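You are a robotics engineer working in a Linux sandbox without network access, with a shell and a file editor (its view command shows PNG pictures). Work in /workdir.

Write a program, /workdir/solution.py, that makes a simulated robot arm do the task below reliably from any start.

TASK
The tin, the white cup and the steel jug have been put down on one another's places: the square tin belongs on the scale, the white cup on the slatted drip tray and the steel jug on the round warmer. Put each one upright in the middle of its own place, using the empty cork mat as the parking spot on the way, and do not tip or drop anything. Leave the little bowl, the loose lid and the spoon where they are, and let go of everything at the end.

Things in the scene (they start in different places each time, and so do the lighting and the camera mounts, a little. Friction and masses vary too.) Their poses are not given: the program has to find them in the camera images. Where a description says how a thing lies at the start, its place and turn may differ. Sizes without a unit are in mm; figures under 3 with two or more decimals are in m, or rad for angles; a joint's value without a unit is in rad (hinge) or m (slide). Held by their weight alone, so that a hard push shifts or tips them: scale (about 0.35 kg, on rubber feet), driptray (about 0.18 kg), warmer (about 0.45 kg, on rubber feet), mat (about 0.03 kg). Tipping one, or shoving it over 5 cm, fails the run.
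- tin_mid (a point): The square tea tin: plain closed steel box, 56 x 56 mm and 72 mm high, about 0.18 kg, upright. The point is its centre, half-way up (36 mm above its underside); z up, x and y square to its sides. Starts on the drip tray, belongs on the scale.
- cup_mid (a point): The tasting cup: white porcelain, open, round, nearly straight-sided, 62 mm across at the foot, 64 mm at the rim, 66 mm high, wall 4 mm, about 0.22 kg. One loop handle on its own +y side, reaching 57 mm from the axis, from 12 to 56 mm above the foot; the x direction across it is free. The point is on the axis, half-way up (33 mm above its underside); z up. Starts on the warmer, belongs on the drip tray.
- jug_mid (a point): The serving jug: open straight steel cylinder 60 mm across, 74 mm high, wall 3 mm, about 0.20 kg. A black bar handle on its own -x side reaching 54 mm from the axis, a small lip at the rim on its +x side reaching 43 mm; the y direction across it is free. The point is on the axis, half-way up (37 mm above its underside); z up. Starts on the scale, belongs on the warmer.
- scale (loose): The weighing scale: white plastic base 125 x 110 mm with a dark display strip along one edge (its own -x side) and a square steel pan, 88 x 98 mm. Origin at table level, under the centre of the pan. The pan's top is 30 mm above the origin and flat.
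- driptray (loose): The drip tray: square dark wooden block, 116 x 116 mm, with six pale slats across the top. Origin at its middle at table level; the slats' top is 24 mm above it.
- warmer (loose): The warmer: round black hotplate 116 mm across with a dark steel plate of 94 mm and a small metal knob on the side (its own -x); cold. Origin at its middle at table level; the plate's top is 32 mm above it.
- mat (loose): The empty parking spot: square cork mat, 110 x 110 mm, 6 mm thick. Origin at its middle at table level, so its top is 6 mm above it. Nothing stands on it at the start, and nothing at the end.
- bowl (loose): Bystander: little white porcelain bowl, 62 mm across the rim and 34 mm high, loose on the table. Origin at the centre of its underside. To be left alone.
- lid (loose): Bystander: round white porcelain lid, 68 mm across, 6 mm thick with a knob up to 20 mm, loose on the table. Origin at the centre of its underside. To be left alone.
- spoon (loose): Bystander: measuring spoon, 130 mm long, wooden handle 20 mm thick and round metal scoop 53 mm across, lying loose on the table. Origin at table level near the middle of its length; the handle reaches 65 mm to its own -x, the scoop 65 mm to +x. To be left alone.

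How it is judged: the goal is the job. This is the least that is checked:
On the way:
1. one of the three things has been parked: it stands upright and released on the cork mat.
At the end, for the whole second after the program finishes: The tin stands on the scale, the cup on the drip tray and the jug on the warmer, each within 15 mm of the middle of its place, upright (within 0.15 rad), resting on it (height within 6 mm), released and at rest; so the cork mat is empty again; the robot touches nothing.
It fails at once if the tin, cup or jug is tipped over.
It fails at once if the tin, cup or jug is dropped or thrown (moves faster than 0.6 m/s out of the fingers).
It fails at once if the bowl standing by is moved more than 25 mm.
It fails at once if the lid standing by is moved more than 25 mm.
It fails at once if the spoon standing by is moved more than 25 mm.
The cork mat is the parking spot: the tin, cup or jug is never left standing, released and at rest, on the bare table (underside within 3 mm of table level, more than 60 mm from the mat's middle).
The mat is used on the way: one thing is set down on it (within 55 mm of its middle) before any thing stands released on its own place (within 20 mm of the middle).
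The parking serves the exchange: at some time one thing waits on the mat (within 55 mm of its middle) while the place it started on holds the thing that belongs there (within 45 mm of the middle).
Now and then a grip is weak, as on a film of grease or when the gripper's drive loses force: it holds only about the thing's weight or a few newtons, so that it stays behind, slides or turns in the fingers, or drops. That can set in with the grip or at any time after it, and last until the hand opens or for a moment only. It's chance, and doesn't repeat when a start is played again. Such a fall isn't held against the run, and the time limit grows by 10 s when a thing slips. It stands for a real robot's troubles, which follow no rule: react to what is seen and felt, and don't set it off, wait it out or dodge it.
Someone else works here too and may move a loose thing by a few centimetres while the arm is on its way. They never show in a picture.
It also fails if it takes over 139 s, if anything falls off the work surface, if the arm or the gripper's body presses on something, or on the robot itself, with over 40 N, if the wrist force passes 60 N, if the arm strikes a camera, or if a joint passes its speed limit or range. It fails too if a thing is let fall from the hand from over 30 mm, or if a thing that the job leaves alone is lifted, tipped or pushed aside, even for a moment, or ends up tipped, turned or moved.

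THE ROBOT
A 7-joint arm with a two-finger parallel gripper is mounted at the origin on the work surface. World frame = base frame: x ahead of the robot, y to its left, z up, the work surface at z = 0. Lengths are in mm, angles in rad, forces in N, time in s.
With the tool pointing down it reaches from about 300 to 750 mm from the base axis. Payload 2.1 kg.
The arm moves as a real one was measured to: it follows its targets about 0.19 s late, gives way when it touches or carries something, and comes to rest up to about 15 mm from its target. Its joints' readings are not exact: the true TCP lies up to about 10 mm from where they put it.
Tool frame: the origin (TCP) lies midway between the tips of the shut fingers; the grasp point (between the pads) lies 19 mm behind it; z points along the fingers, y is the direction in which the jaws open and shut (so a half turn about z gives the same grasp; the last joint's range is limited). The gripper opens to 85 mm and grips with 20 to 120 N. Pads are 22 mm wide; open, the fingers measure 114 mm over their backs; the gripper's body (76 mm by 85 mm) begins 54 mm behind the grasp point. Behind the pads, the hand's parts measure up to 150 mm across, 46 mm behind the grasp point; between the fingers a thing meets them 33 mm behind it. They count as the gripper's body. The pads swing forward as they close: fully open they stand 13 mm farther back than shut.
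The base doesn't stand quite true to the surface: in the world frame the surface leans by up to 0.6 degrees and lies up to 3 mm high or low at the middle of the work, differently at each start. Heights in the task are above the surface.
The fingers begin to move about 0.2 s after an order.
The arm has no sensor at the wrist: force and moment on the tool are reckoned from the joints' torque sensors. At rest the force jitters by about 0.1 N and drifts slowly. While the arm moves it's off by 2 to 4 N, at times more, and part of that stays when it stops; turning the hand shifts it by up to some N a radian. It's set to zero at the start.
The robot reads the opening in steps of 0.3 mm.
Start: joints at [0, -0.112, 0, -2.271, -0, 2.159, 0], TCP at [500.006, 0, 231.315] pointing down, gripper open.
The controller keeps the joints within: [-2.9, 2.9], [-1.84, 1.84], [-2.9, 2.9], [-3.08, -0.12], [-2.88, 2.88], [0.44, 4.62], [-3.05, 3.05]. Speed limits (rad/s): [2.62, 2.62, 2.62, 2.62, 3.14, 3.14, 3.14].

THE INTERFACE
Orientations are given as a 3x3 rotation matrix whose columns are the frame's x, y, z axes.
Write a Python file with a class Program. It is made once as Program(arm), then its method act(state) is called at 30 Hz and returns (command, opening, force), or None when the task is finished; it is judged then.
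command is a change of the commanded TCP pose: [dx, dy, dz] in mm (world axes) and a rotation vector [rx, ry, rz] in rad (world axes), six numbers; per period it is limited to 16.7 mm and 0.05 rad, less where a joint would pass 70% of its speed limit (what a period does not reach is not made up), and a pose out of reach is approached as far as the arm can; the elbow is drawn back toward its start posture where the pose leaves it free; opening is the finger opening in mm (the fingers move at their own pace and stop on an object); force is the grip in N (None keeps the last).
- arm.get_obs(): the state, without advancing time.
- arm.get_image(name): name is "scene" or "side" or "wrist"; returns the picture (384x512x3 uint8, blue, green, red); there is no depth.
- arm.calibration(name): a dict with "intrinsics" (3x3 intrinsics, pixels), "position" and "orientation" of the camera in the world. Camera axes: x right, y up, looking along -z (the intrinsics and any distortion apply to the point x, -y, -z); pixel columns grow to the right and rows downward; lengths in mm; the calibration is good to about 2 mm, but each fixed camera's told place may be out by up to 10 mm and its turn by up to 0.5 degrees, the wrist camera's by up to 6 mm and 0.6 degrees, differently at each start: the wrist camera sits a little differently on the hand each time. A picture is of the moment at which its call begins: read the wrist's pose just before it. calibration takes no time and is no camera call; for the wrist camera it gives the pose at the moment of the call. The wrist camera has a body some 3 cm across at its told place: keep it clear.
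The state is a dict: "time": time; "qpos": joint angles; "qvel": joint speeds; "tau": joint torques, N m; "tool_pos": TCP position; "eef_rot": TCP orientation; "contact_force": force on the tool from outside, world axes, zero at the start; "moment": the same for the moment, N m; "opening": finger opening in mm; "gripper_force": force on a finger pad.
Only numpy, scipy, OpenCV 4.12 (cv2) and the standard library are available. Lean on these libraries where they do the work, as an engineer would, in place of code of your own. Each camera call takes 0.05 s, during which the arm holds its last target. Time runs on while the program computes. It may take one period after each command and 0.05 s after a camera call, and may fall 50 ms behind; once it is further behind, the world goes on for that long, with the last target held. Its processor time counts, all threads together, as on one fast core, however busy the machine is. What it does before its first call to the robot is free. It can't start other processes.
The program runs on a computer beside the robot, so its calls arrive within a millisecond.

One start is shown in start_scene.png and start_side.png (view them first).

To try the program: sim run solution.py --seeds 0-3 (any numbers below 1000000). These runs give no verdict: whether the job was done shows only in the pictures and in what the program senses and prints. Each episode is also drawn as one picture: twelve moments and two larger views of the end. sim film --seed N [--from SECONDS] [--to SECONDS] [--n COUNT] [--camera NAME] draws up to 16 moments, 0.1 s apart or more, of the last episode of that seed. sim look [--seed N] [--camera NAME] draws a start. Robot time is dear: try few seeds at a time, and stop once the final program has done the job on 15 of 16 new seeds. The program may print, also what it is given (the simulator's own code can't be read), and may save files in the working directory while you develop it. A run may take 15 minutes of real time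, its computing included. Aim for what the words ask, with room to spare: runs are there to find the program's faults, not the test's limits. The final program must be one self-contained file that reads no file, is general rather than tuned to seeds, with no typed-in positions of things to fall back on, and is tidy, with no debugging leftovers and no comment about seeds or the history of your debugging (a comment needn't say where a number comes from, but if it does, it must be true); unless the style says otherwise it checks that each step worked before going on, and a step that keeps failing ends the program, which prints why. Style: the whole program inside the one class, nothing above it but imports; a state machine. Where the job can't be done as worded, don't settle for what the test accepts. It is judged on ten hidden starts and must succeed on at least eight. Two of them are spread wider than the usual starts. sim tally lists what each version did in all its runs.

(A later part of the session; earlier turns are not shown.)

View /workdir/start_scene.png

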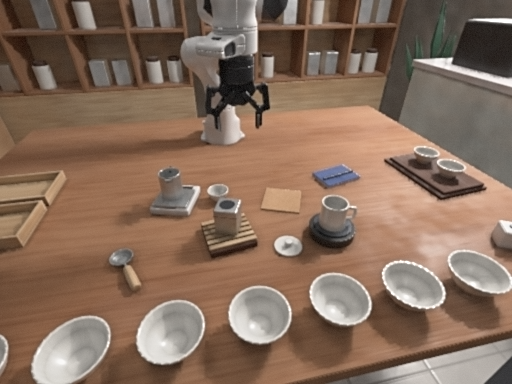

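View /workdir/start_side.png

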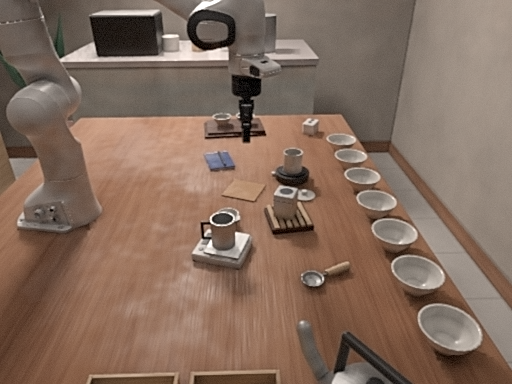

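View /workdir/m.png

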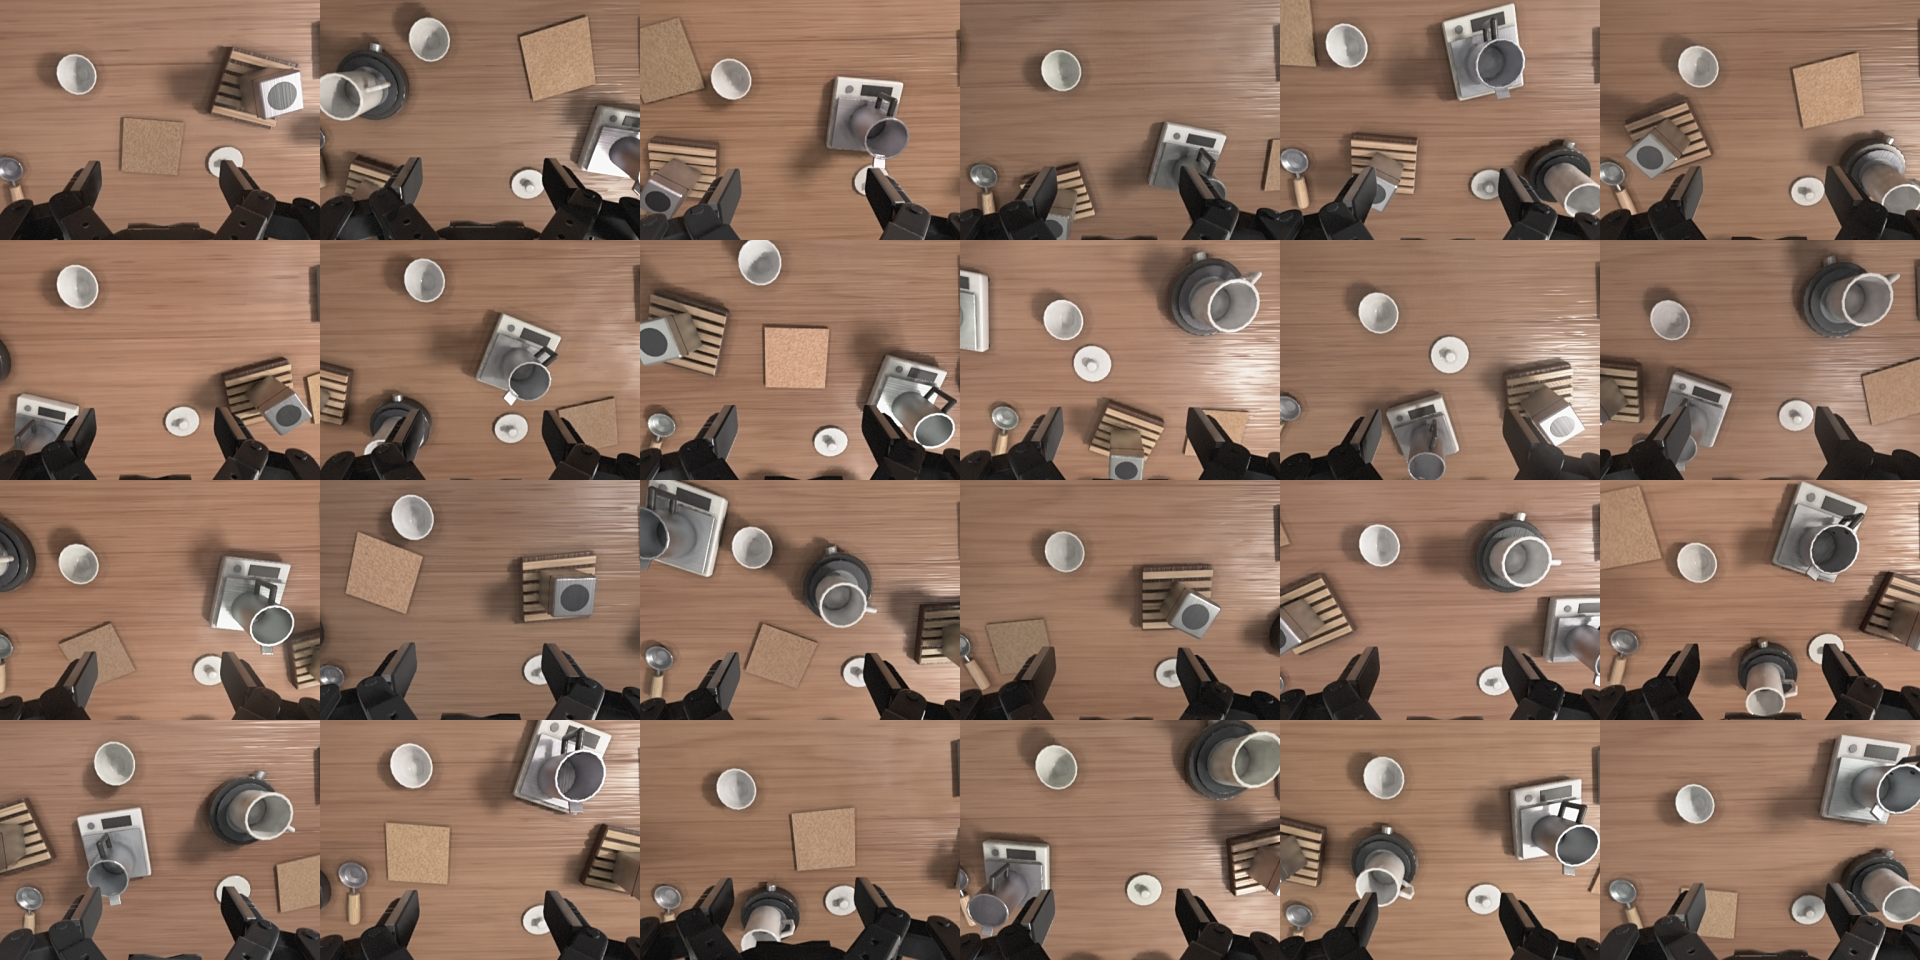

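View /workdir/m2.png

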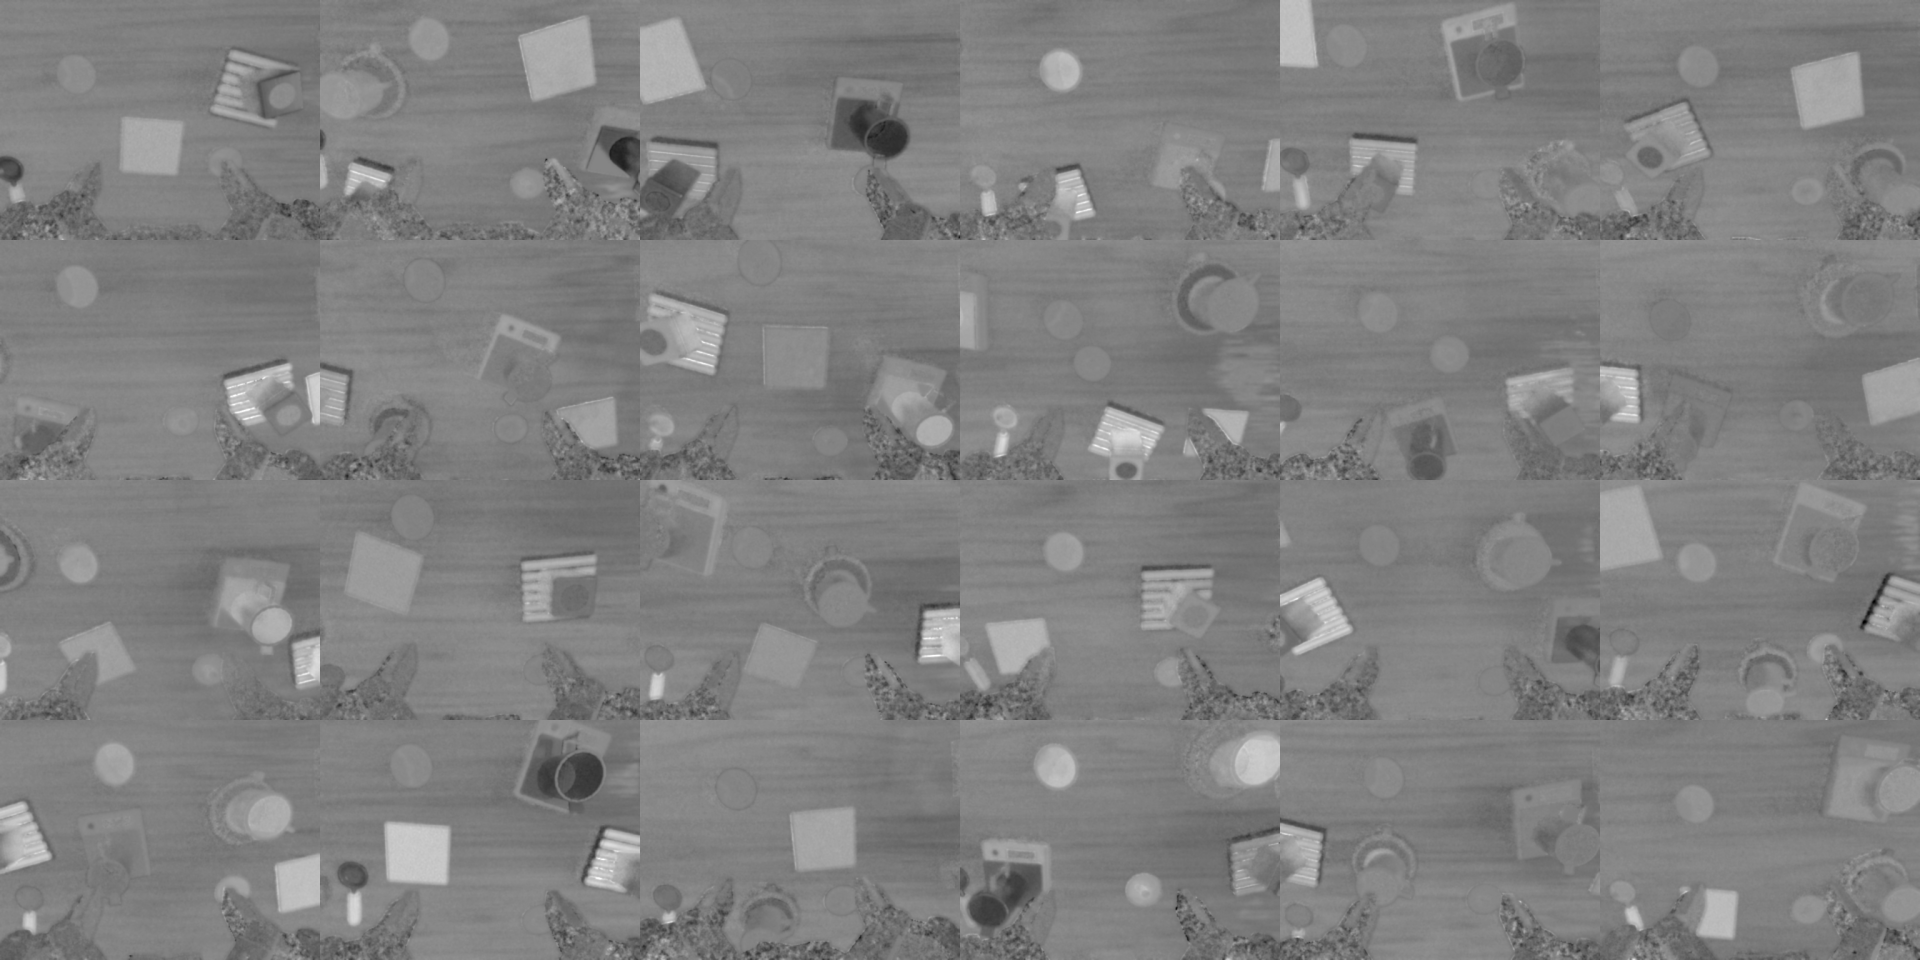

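```bash
cd /workdir; cat > dev/v4.py <<'E'
import pickle,cv2,numpy as np
L=lambda n:pickle.load(open(f'data/c{n}.pkl','rb'))[1]
_,st,c,im0=L(1)[2]
K=c['intrinsics'];R=st['eef_rot'];cp=R.T@(c['position']-st['tool_pos']);cr=R.T@c['orientation']@np.diag([1,-1,-1])
ims=[cv2.imread(f'pics/look_{n}.png') for n in range(14,38)]+[L(n)[2][3] for n in range(4)]
g=[np.log(cv2.cvtColor(i,cv2.COLOR_BGR2GRAY).astype(np.float32)+20) for i in ims]
out=[]
for box in [(100,260,175,375),(350,260,430,375)]:
    x0,y0,x1,y1=box; T=g[-3][y0:y1-20,x0:x1]; sh=[]
    for a in g:
        r=cv2.matchTemplate(a[y0-30:,x0-30:x1+30],T,cv2.TM_CCOEFF_NORMED); sh.append(np.array(cv2.minMaxLoc(r)[3])-30)
    sh=np.array(sh); m=sh.mean(0); print(m,sh.std(0),sh.min(0),sh.max(0))
    av=np.median([cv2.warpAffine(i,np.float32([[1,0,(m-s)[0]],[0,1,(m-s)[1]]]),(512,384)) for i,s in zip(ims,sh)],0).astype(np.uint8)
    out.append(av)
av=np.hstack([out[0][:,:256],out[1][:,256:]])
S=4;big=cv2.resize((255*(av/255.)**.7).astype(np.uint8),None,fx=S,fy=S,interpolation=cv2.INTER_CUBIC)
for s in(1,-1):
    P=np.array([[-11,s*49.7,-13],[-11,s*42.7,-13],[11,s*42.7,-13],[11,s*42.7,-50],[-11,s*42.7,-50],[-11,s*42.7,-13]])
    q=(P-cp)@cr@K.T;q=q[:,:2]/q[:,2:];print(q)
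    cv2.polylines(big,[((q+.5)*S).astype(np.int32)],False,(0,255,0),1)
cv2.imwrite('m.png',big[230*S:,60*S:470*S])
def rect(e,z,px,half=85,sc=3):
    _,st,c,im=e;Rc=c['orientation']@np.diag([1,-1,-1]);d=Rc@np.linalg.inv(K)@[*px,1];p=c['position']+d*(z-c['position'][2])/d[2]
    M=np.array([[1/sc,0,p[0]-half],[0,-1/sc,p[1]+half],[0,0,z]])-np.outer(c['position'],[0,0,1])
    o=cv2.warpPerspective(im,K@Rc.T@M,(2*half*sc,)*2,flags=cv2.INTER_CUBIC|cv2.WARP_INVERSE_MAP)
    return o
cv2.imwrite('m2.png',np.vstack([np.hstack([rect(L(1)[2],22,(222,225)),rect(L(3)[6],24,(258,168)),rect(L(1)[6],26,(230,255))]),np.hstack([rect(L(0)[2],22,(228,135)),rect(L(3)[6],96,(260,190)),rect(L(1)[6],32,(230,255))])]))
E
python3 dev/v4.py
```

View /workdir/m.png

View /workdir/m2.png

```text
[-6.10714286 -8.17857143] [6.59728995 7.47879656] [-24 -26] [7 5]
[-4.96428571 -4.46428571] [6.16720672 6.91521171] [-16 -21] [6 7]
[[141.42744415 260.8883166 ]
 [157.62881216 260.88905997]
 [161.77238127 304.22751199]
 [135.64644555 368.99696609]
 [128.55651038 315.96045607]
 [157.62881216 260.88905997]]
[[371.40459523 260.89886872]
 [355.21481328 260.89812587]
 [350.41220829 304.2224909 ]
 [380.58230647 368.96390848]
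 [388.79146848 315.94842207]
 [355.21481328 260.89812587]]
```

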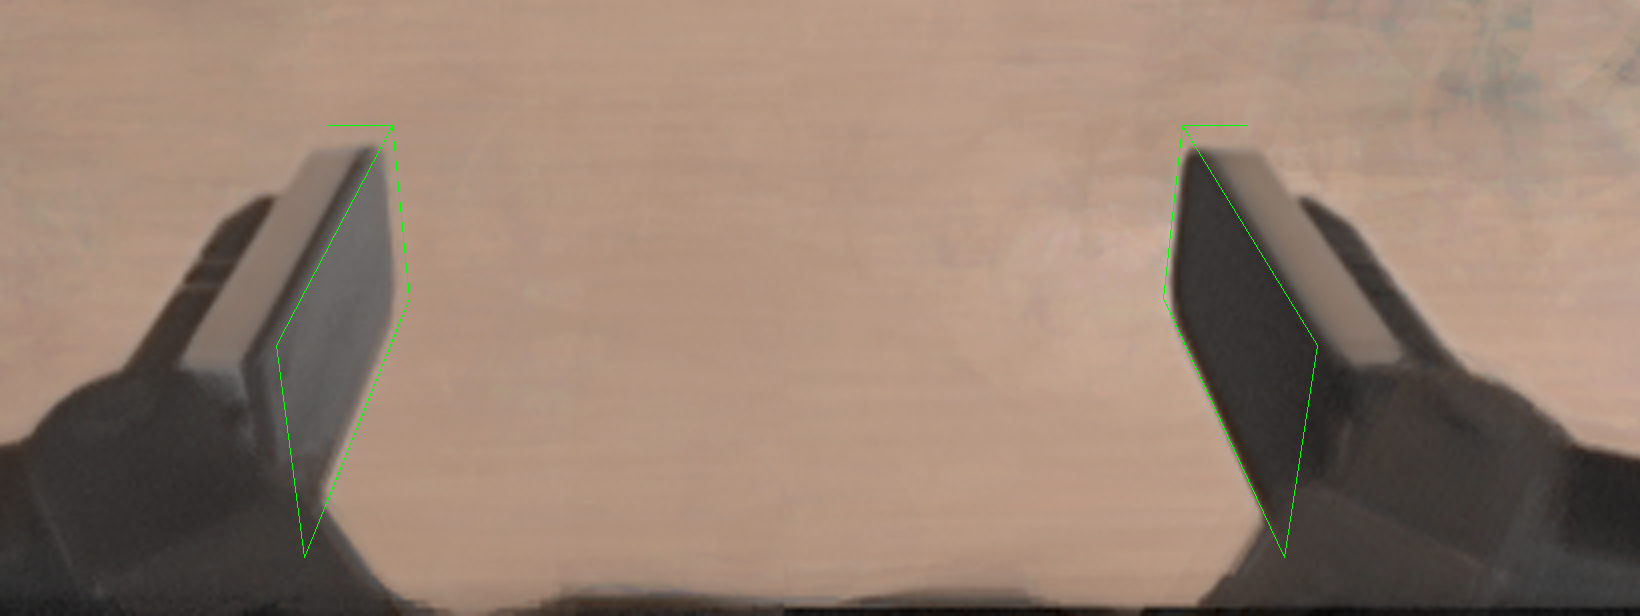

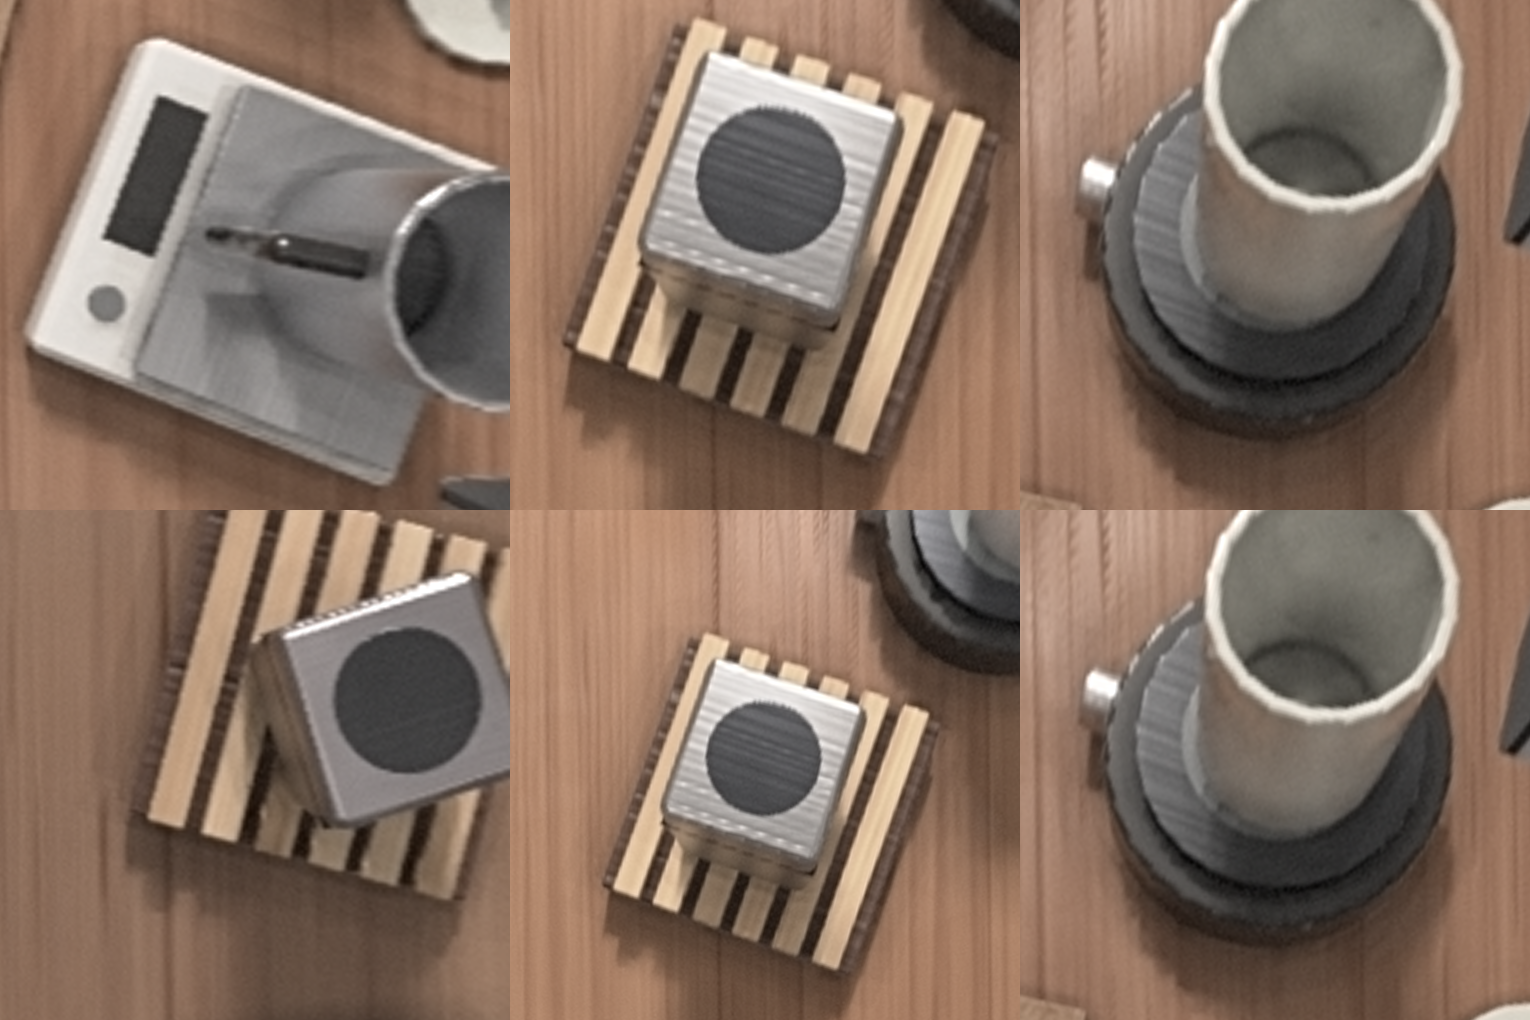

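```bash
cd /workdir; cat > dev/vision.txt <<'E'
    # ------------------------------------------------------------------ shape models

    @staticmethod
    def _line(a, b, sign=0, step=2.5):
        """Edge samples [point, tangent, sign]; sign +1: brighter on the left seen from above."""
        a, b = np.array(a, float), np.array(b, float)
        length = np.linalg.norm(b - a)
        n = max(2, round(length / step))
        points = a + np.outer((np.arange(n) + 0.5) / n, b - a)
        return np.c_[points, np.tile((b - a) / length, (n, 1)), np.full(n, sign)]

    @classmethod
    def _rect(cls, x0, x1, y0, y1, z, sign=0, corner=2.0, step=2.5):
        c = corner
        sides = [((x0 + c, y0), (x1 - c, y0)), ((x1, y0 + c), (x1, y1 - c)),
                 ((x1 - c, y1), (x0 + c, y1)), ((x0, y1 - c), (x0, y0 + c))]
        return np.vstack([cls._line((*a, z), (*b, z), sign, step) for a, b in sides])

    @staticmethod
    def _circle(radius, z, sign=0, centre=(0, 0), step=2.5):
        a = np.linspace(0, 2 * np.pi, round(2 * np.pi * radius / step), endpoint=False)
        c, s, one = np.cos(a), np.sin(a), np.ones_like(a)
        return np.c_[centre[0] + radius * c, centre[1] + radius * s, z * one,
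                     -s, c, 0 * one, sign * one]

    def _build_models(self):
        """Visible edges of each shape, with the origin in the middle of its underside.

        level: height of the edges used in the search; period: its symmetry about z;
        mix: weights of the picture's brightness, warmth and hue channels.
        """
        line, rect, circle = self._line, self._rect, self._circle
        plain, cork = (1.0, 0.8, 0.0), (0.6, 0.0, 6.0)
        slats = [rect(x - 6, x + 6, -58, 58, 24, 1, step=4) for x in range(-45, 46, 18)]
        shapes = {
            "scale": (22, 2 * np.pi, plain, [
                rect(-75, 50, -55, 55, 22, 0, 5, 4), rect(-44, 44, -49, 49, 30, 0, 4, 4),
                rect(-66, -48, -12, 38, 22, -1, 1, 1.5), circle(6, 22, -1, (-57, -32), 1.5)]),
            "driptray": (24, np.pi, plain, slats),
            "warmer": (26, 0, plain, [circle(58, 26, -1), circle(47, 32, 0, step=3)]),
            "mat": (6, np.pi / 2, cork, [rect(-55, 55, -55, 55, 6)]),
            "tin": (72, np.pi / 2, plain, [
                rect(-27.5, 27.5, -27.5, 27.5, 72, 0, 4, 2), circle(19, 72, -1, step=1.5)]),
            "cup": (66, 0, plain, [circle(32, 66, 1, step=2), circle(28, 66, -1, step=2)]),
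            "jug": (74, 0, plain, [circle(30, 74, 0, step=2), circle(27, 74, -1, step=2)]),
        }
        models = {name: dict(level=level, period=period, mix=np.float32(mix),
                             edges=np.vstack(parts))
                  for name, (level, period, mix, parts) in shapes.items()}
        for model in models.values():
            model["templates"] = {cell: self._templates(model, cell)
                                  for cell in (self.FINE_CELL, self.COARSE_CELL)}
        # Outline of the two open pads in the tool frame.
        outline = [(-10, -14), (-10, -46)], [(8, -14), (-8, -14)], [(10, -42), (10, -17)]
        pads = [line((a[0], side * 42.7, a[1]), (b[0], side * 42.7, b[1]), side * sign, 1.0)
                for side in (1, -1) for (a, b), sign in zip(outline, (1, 1, 1))]
        models["fingers"] = dict(mix=np.float32(plain), edges=np.vstack(pads))
        return models

    def _templates(self, model, cell):
        """(yaw, template) pairs in the layout of _plan_features."""
        edges = model["edges"][model["edges"][:, 2] == model["level"]]
        reach = np.hypot(edges[:, 0], edges[:, 1]).max()
        half = int(reach / cell) + 2
        count = max(1, round(model["period"] * reach / (2.5 * cell)))
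        templates = []
        for yaw in np.arange(count) * model["period"] / count:
            turn = self._spin(yaw)
            xy = (edges[:, :3] @ turn.T)[:, :2] / cell + half
            tangent = edges[:, 3:6] @ turn.T
            nx, ny, sign = -tangent[:, 1], tangent[:, 0], edges[:, 6]
            free = sign == 0
            values = np.c_[free * (nx * nx - ny * ny), free * 2 * nx * ny, sign * nx, sign * ny]
            template = np.zeros((2 * half + 1, 2 * half + 1, 4), np.float32)
            col, row = np.round(xy).astype(int).T
            np.add.at(template, (row, col), values / len(edges))
            templates.append((yaw, cv2.GaussianBlur(template, (0, 0), 0.6)))
        return templates

    # ------------------------------------------------------------------ geometry

    @staticmethod
    def _spin(yaw):
        c, s = np.cos(yaw), np.sin(yaw)
        return np.array([[c, -s, 0], [s, c, 0], [0, 0, 1.0]])

    @staticmethod
    def _wrap(angle, period=2 * np.pi):
        return (angle + period / 2) % period - period / 2

    @classmethod
    def _rotation(cls, pose):
        """A pose is [x, y, z, yaw, pitch]; the pitch is about the reference frame's y."""
        c, s = np.cos(pose[4]), np.sin(pose[4])
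        return np.array([[c, 0, s], [0, 1, 0], [-s, 0, c]]) @ cls._spin(pose[3])

    @classmethod
    def _placed(cls, points, pose):
        return points @ cls._rotation(pose).T + pose[:3]

    @staticmethod
    def _project(camera, points):
        q = points @ camera[:, :3].T + camera[:, 3]
        return q[:, :2] / np.maximum(q[:, 2:], 1.0)

    # ------------------------------------------------------------------ vision

    def _make_view(self, image, state, calibration):
        """Channels, projection matrices and the hand's mask for one wrist picture."""
        blue, green, red = cv2.split(np.log(cv2.GaussianBlur(np.float32(image), (0, 0), 0.7) + 25))
        rg, gb = red - green, green - blue
        warm = (rg[::4, ::4] > 0.1) & (gb[::4, ::4] > 0.03)
        wood = np.median(gb[::4, ::4][warm] / rg[::4, ::4][warm]) if warm.any() else 0.7
        hue = cv2.GaussianBlur(gb - rg * np.float32(wood), (0, 0), 0.7)
        tool_rot, tool_pos = state["eef_rot"], state["tool_pos"]
        axes = calibration["orientation"] @ np.diag([1.0, -1, -1])
        eye = calibration["position"] + tool_rot @ self.mount_error
        world = calibration["intrinsics"] @ np.c_[axes.T, -axes.T @ eye]
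        tool = world @ np.r_[np.c_[tool_rot, tool_pos], [[0, 0, 0, 1]]]
        view = dict(channels=cv2.merge([(blue + green + red) / 3, red - blue, hue]), eye=eye,
                    world=world, tool=tool, hand=tool * [1, -1, -1, 1], state=state)
        clear = np.zeros(image.shape[:2], np.uint8)
        clear[3:-3, 3:-3] = 1
        view["frame"] = clear.copy()
        inner, tip = state["opening"] / 2 - 1, 1 - self._setback(state["opening"])
        for side in (1, -1):
            for xs, ys, zs in (((-12, 12), (0, 12), (tip, tip - 40)),
                               ((-10, 10), (5, 19), (tip - 10, tip - 40)),
                               ((-16, 16), (4, 28), (tip - 36, tip - 55)),
                               ((-14, 14), (15, 50), (tip - 46, tip - 65))):
                box = np.array([(x, side * (inner + y), z) for x in xs for y in ys for z in zs])
                self._hide(clear, tool, box)
        view["clear"] = clear
        return view

    @staticmethod
    def _setback(opening):
        """How far the pads stand behind their shut position."""
        return 13.0 * min(opening / 85.0, 1.0) ** 2.5

    def _hide(self, mask, camera, points):
        pixels = np.clip(self._project(camera, points), -2000, 2000)
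        cv2.fillConvexPoly(mask, cv2.convexHull(np.int32(np.round(pixels))), 0)

    def _body(self, name):
        """Points whose hull encloses a thing's body, in its own frame."""
        r, h = self.RADIUS[name] + 2, self.HEIGHT[name]
        ring = (np.array([(r, r), (r, -r), (-r, -r), (-r, r)]) if name == "tin"
                else self._circle(r, 0, step=12)[:, :2])
        return np.array([(x, y, z) for x, y in ring for z in (0, h)])

    def _plan_features(self, view, model, clear, low, size, z, cell):
        """Edge directions on the plane at height z: two sign-free channels and two signed."""
        plane = np.array([[cell / 2, 0, low[0]], [0, cell / 2, low[1]], [0, 0, z], [0, 0, 1]])
        homography, flags = view["world"] @ plane, cv2.WARP_INVERSE_MAP | cv2.INTER_LINEAR
        plan = cv2.pyrDown(cv2.warpPerspective(
            view["channels"], homography, (2 * size[0], 2 * size[1]), flags=flags,
            borderMode=cv2.BORDER_REPLICATE)) * model["mix"]
        seen = cv2.warpPerspective(clear, homography, (2 * size[0], 2 * size[1]), flags=flags)
        gx, gy = cv2.Sobel(plan, -1, 1, 0, scale=1 / 8), cv2.Sobel(plan, -1, 0, 1, scale=1 / 8)
        total = np.ones((1, 3), np.float32)
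        xx, yy, xy = (cv2.transform(p, total) for p in (gx * gx, gy * gy, gx * gy))
        power = xx + yy + self.FAINT_EDGE ** 2
        size = np.sqrt(power)
        features = cv2.merge([(xx - yy) / power, 2 * xy / power,
                              gx[..., 0] / size, gy[..., 0] / size])
        return features * seen[::2, ::2, None]

    def _search(self, view, name, clear, centre, span, z, count):
        """The best few template matches with the origin within span of centre."""
        model = self.models[name]
        cell = self.FINE_CELL if max(span) < 100 else self.COARSE_CELL
        templates = model["templates"][cell]
        half = templates[0][1].shape[0] // 2
        steps = np.ceil(np.array(span) / cell).astype(int)
        first = np.array(centre[:2]) - steps * cell
        features = self._plan_features(view, model, clear, first - half * cell,
                                       2 * (steps + half) + 1, z + model["level"], cell)
        scores = np.array([cv2.matchTemplate(features, t, cv2.TM_CCORR) for _, t in templates])
        best, poses = scores.max(0), []
        for _ in range(count):
            row, col = np.unravel_index(best.argmax(), best.shape)
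            yaw = templates[scores[:, row, col].argmax()][0]
            poses.append(np.r_[first + cell * np.array([col, row]), z, yaw, 0.0])
            cv2.circle(best, (int(col), int(row)), round(10 / cell), -1.0, -1)
        return poses

    def _edge_offsets(self, view, camera, model, clear, pose, reach):
        """For each visible model edge point: its pixel, normal, and the nearest good edge."""
        edges = model["edges"]
        pixels = self._project(camera, self._placed(edges[:, :3], pose))
        ahead = self._project(camera, self._placed(edges[:, :3] + edges[:, 3:6], pose)) - pixels
        ahead /= np.linalg.norm(ahead, axis=1, keepdims=True) + 1e-9
        col, row = np.clip(np.round(pixels), 0, np.array(clear.shape[::-1]) - 1).astype(int).T
        keep = clear[row, col] > 0
        if keep.sum() < 12:
            return None
        edges, pixels, ahead = edges[keep], pixels[keep], ahead[keep]
        normals = np.c_[ahead[:, 1], -ahead[:, 0]]
        steps = np.arange(-reach - 1, reach + 1.01, 0.5)
        rays = pixels[:, None] + steps[None, :, None] * normals[:, None]
        profile = sum(cv2.remap(view["channels"], np.float32(rays + k * ahead[:, None]), None,
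                                cv2.INTER_LINEAR, borderMode=cv2.BORDER_REPLICATE)
                      for k in (-1.5, 0, 1.5)) * model["mix"] / 3
        slope = profile[:, 2:] - profile[:, :-2]
        strength = np.linalg.norm(slope, axis=2)
        strength[slope[..., 0] * edges[:, 6:] < 0] = 0
        before, here, after = strength[:, :-2], strength[:, 1:-1], strength[:, 2:]
        steps = steps[2:-2]
        peaks = here * (here >= before) * (here > after)
        pick = (np.sqrt(peaks) * np.exp(-0.5 * (steps / reach) ** 2)).argmax(1)
        a, b, c = (p[np.arange(len(pick)), pick] for p in (before, peaks, after))
        offsets = steps[pick] + np.clip(0.25 * (a - c) / np.minimum(a - 2 * b + c, -1e-6), -.25, .25)
        weights = b ** 2 / (b ** 2 + self.FAINT_EDGE ** 2)
        return edges[:, :3], pixels, normals, offsets, weights

    def _refine(self, view, frame, name, clear, start, spread, reaches=(4, 3, 2)):
        """Fit a model to the picture's edges, with a prior of the given spread about start.

        Returns the pose, the share of visible edge points matched and the share visible.
        """
        model, camera, pose = self.models[name], view[frame], np.array(start, float)
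        spread = np.array(spread, float)
        free = spread > 0
        for reach in reaches:
            found = self._edge_offsets(view, camera, model, clear, pose, reach)
            if found is None:
                return pose, 0.0, 0.0
            points, pixels, normals, offsets, weights = found

            def residuals(u):
                pose[free] = start[free] + u * spread[free]
                moved = self._project(camera, self._placed(points, pose)) - pixels
                miss = ((moved * normals).sum(1) - offsets) / (0.3 * reach)
                return np.r_[weights * miss / (1 + miss ** 2) ** 0.35, 1.5 * u]

            u = least_squares(residuals, (pose - start)[free] / spread[free], method="lm",
                              xtol=1e-3, ftol=1e-3).x
            pose[free] = start[free] + u * spread[free]
        found = self._edge_offsets(view, camera, model, clear, pose, 3)
        if found is None:
            return pose, 0.0, 0.0
        match = np.mean(found[4] * np.exp(-0.5 * (found[3] / 1.2) ** 2))
        return pose, match, len(found[3]) / len(model["edges"])
E
cat > dev/vt.py <<'E'
import pickle,cv2,numpy as np,time
from scipy.optimize import least_squares
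cv2.setNumThreads(1)
np.set_printoptions(precision=2,suppress=True,linewidth=200)
src='''class V:
    FINE_CELL,COARSE_CELL,FAINT_EDGE=2.0,3.0,0.03
    RADIUS=dict(tin=28,cup=32,jug=30);HEIGHT=dict(tin=72,cup=66,jug=74)
    def __init__(s): s.models=s._build_models(); s.mount_error=np.zeros(3)
'''+open('dev/vision.txt').read()
exec(src)
L=lambda n:pickle.load(open(f'data/c{n}.pkl','rb'))[1]
def draw(v,im,view,fr,name,pose,S=2,col=(0,255,0)):
    for p in v._project(view[fr],v._placed(v.models[name]['edges'][:,:3],pose)):
        cv2.circle(im,(int((p[0]+.5)*S),int((p[1]+.5)*S)),0,col,-1)
E
cat > dev/t1.py <<'E'
exec(open('dev/vt.py').read())
v=V(); _,st,c,im0=L(1)[2]
ims=[L(n)[2][3] for n in (1,2,3,0)]+[cv2.imread(f'pics/look_{n}.png') for n in range(14,38)]
out=[];E=[]
for im in ims:
    view=v._make_view(im,st,c); t=time.time()
    m=v.models['fingers']; 
    rs=[v._refine(view,'tool','fingers',view['frame'],np.array([x,y,0,0,0.]),(6,6,6,0,0),(7,4,2)) for x in(-3.5,3.5) for y in (-3.5,3.5)]
    p,q,_=max(rs,key=lambda r:r[1]);print(p[:3],[round(r[1],2) for r in rs],round(time.time()-t,3));E.append(p[:3])
    b=cv2.resize(im,None,fx=2,fy=2);draw(v,b,view,'tool','fingers',p);out.append(b[480:,200:850])
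print(np.mean(E,0),np.std(E,0))
cv2.imwrite('m.png',np.vstack([np.hstack(out[i:i+3]) for i in range(0,15,3)]))
E
python3 dev/t1.py
```

View /workdir/m.png

```text
[ 0.35 -2.42 -3.48] [np.float64(0.53), np.float64(0.32), np.float64(0.52), np.float64(0.23)] 0.026
[-0.65  3.51 -3.18] [np.float64(0.24), np.float64(0.53), np.float64(0.33), np.float64(0.53)] 0.023
[ 4.43 -1.98  0.14] [np.float64(0.38), np.float64(0.4), np.float64(0.59), np.float64(0.26)] 0.025
[ 3.23 -3.81  3.7 ] [np.float64(0.21), np.float64(0.23), np.float64(0.4), np.float64(0.38)] 0.026
[ 2.88  3.76 -2.49] [np.float64(0.16), np.float64(0.23), np.float64(0.2), np.float64(0.24)] 0.021
[-5.11 -2.42  1.52] [np.float64(0.42), np.float64(0.31), np.float64(0.27), np.float64(0.34)] 0.029
[-2.78 -2.06 -7.57] [np.float64(0.53), np.float64(0.21), np.float64(0.43), np.float64(0.37)] 0.028
[-2.81  1.31 -1.51] [np.float64(0.32), np.float64(0.41), np.float64(0.36), np.float64(0.4)] 0.025
[1.03 3.43 4.68] [np.float64(0.29), np.float64(0.37), np.float64(0.23), np.float64(0.38)] 0.024
[-1.22 -3.33 -2.39] [np.float64(0.52), np.float64(0.17), np.float64(0.52), np.float64(0.36)] 0.021
[ 0.48  3.56 -0.84] [np.float64(0.21), np.float64(0.64), np.float64(0.32), np.float64(0.63)] 0.033
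[ 4.37 -2.73  0.53] [np.float64(0.35), np.float64(0.33), np.float64(0.59), np.float64(0.31)] 0.024
[-3.4  -0.54 -4.33] [np.float64(0.49), np.float64(0.39), np.float64(0.33), np.float64(0.4)] 0.026
[-2.6  -3.   -6.15] [np.float64(0.49), np.float64(0.19), np.float64(0.36), np.float64(0.3)] 0.024
[-0.17 -1.64 -1.22] [np.float64(0.36), np.float64(0.21), np.float64(0.44), np.float64(0.33)] 0.027
[-3.86  5.14 -6.56] [np.float64(0.33), np.float64(0.43), np.float64(0.29), np.float64(0.27)] 0.023
[5.42 3.77 1.39] [np.float64(0.22), np.float64(0.18), np.float64(0.24), np.float64(0.38)] 0.023
[-2.72  3.17 -1.05] [np.float64(0.23), np.float64(0.42), np.float64(0.33), np.float64(0.18)] 0.023
[ 5.47  1.73 -0.12] [np.float64(0.27), np.float64(0.21), np.float64(0.37), np.float64(0.46)] 0.021
[-1.25  3.28 -4.64] [np.float64(0.19), np.float64(0.51), np.float64(0.22), np.float64(0.52)] 0.023
[ 3.01 -3.77  3.89] [np.float64(0.16), np.float64(0.19), np.float64(0.38), np.float64(0.36)] 0.022
[-2.73  1.15 -1.08] [np.float64(0.45), np.float64(0.56), np.float64(0.36), np.float64(0.4)] 0.03
[ 1.37 -2.08  1.13] [np.float64(0.27), np.float64(0.36), np.float64(0.39), np.float64(0.33)] 0.026
[5.63 3.11 2.72] [np.float64(0.25), np.float64(0.17), np.float64(0.28), np.float64(0.48)] 0.028
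[-7.21  4.33 -2.05] [np.float64(0.31), np.float64(0.6), np.float64(0.33), np.float64(0.22)] 0.024
[-0.3   3.26 -3.28] [np.float64(0.25), np.float64(0.5), np.float64(0.27), np.float64(0.5)] 0.026
[ 3.88  2.55 -1.9 ] [np.float64(0.3), np.float64(0.26), np.float64(0.24), np.float64(0.37)] 0.022
[-2.78 -3.66 -1.83] [np.float64(0.48), np.float64(0.24), np.float64(0.44), np.float64(0.2)] 0.023
[ 0.07  0.49 -1.29] [3.43 3.01 3.04]
```

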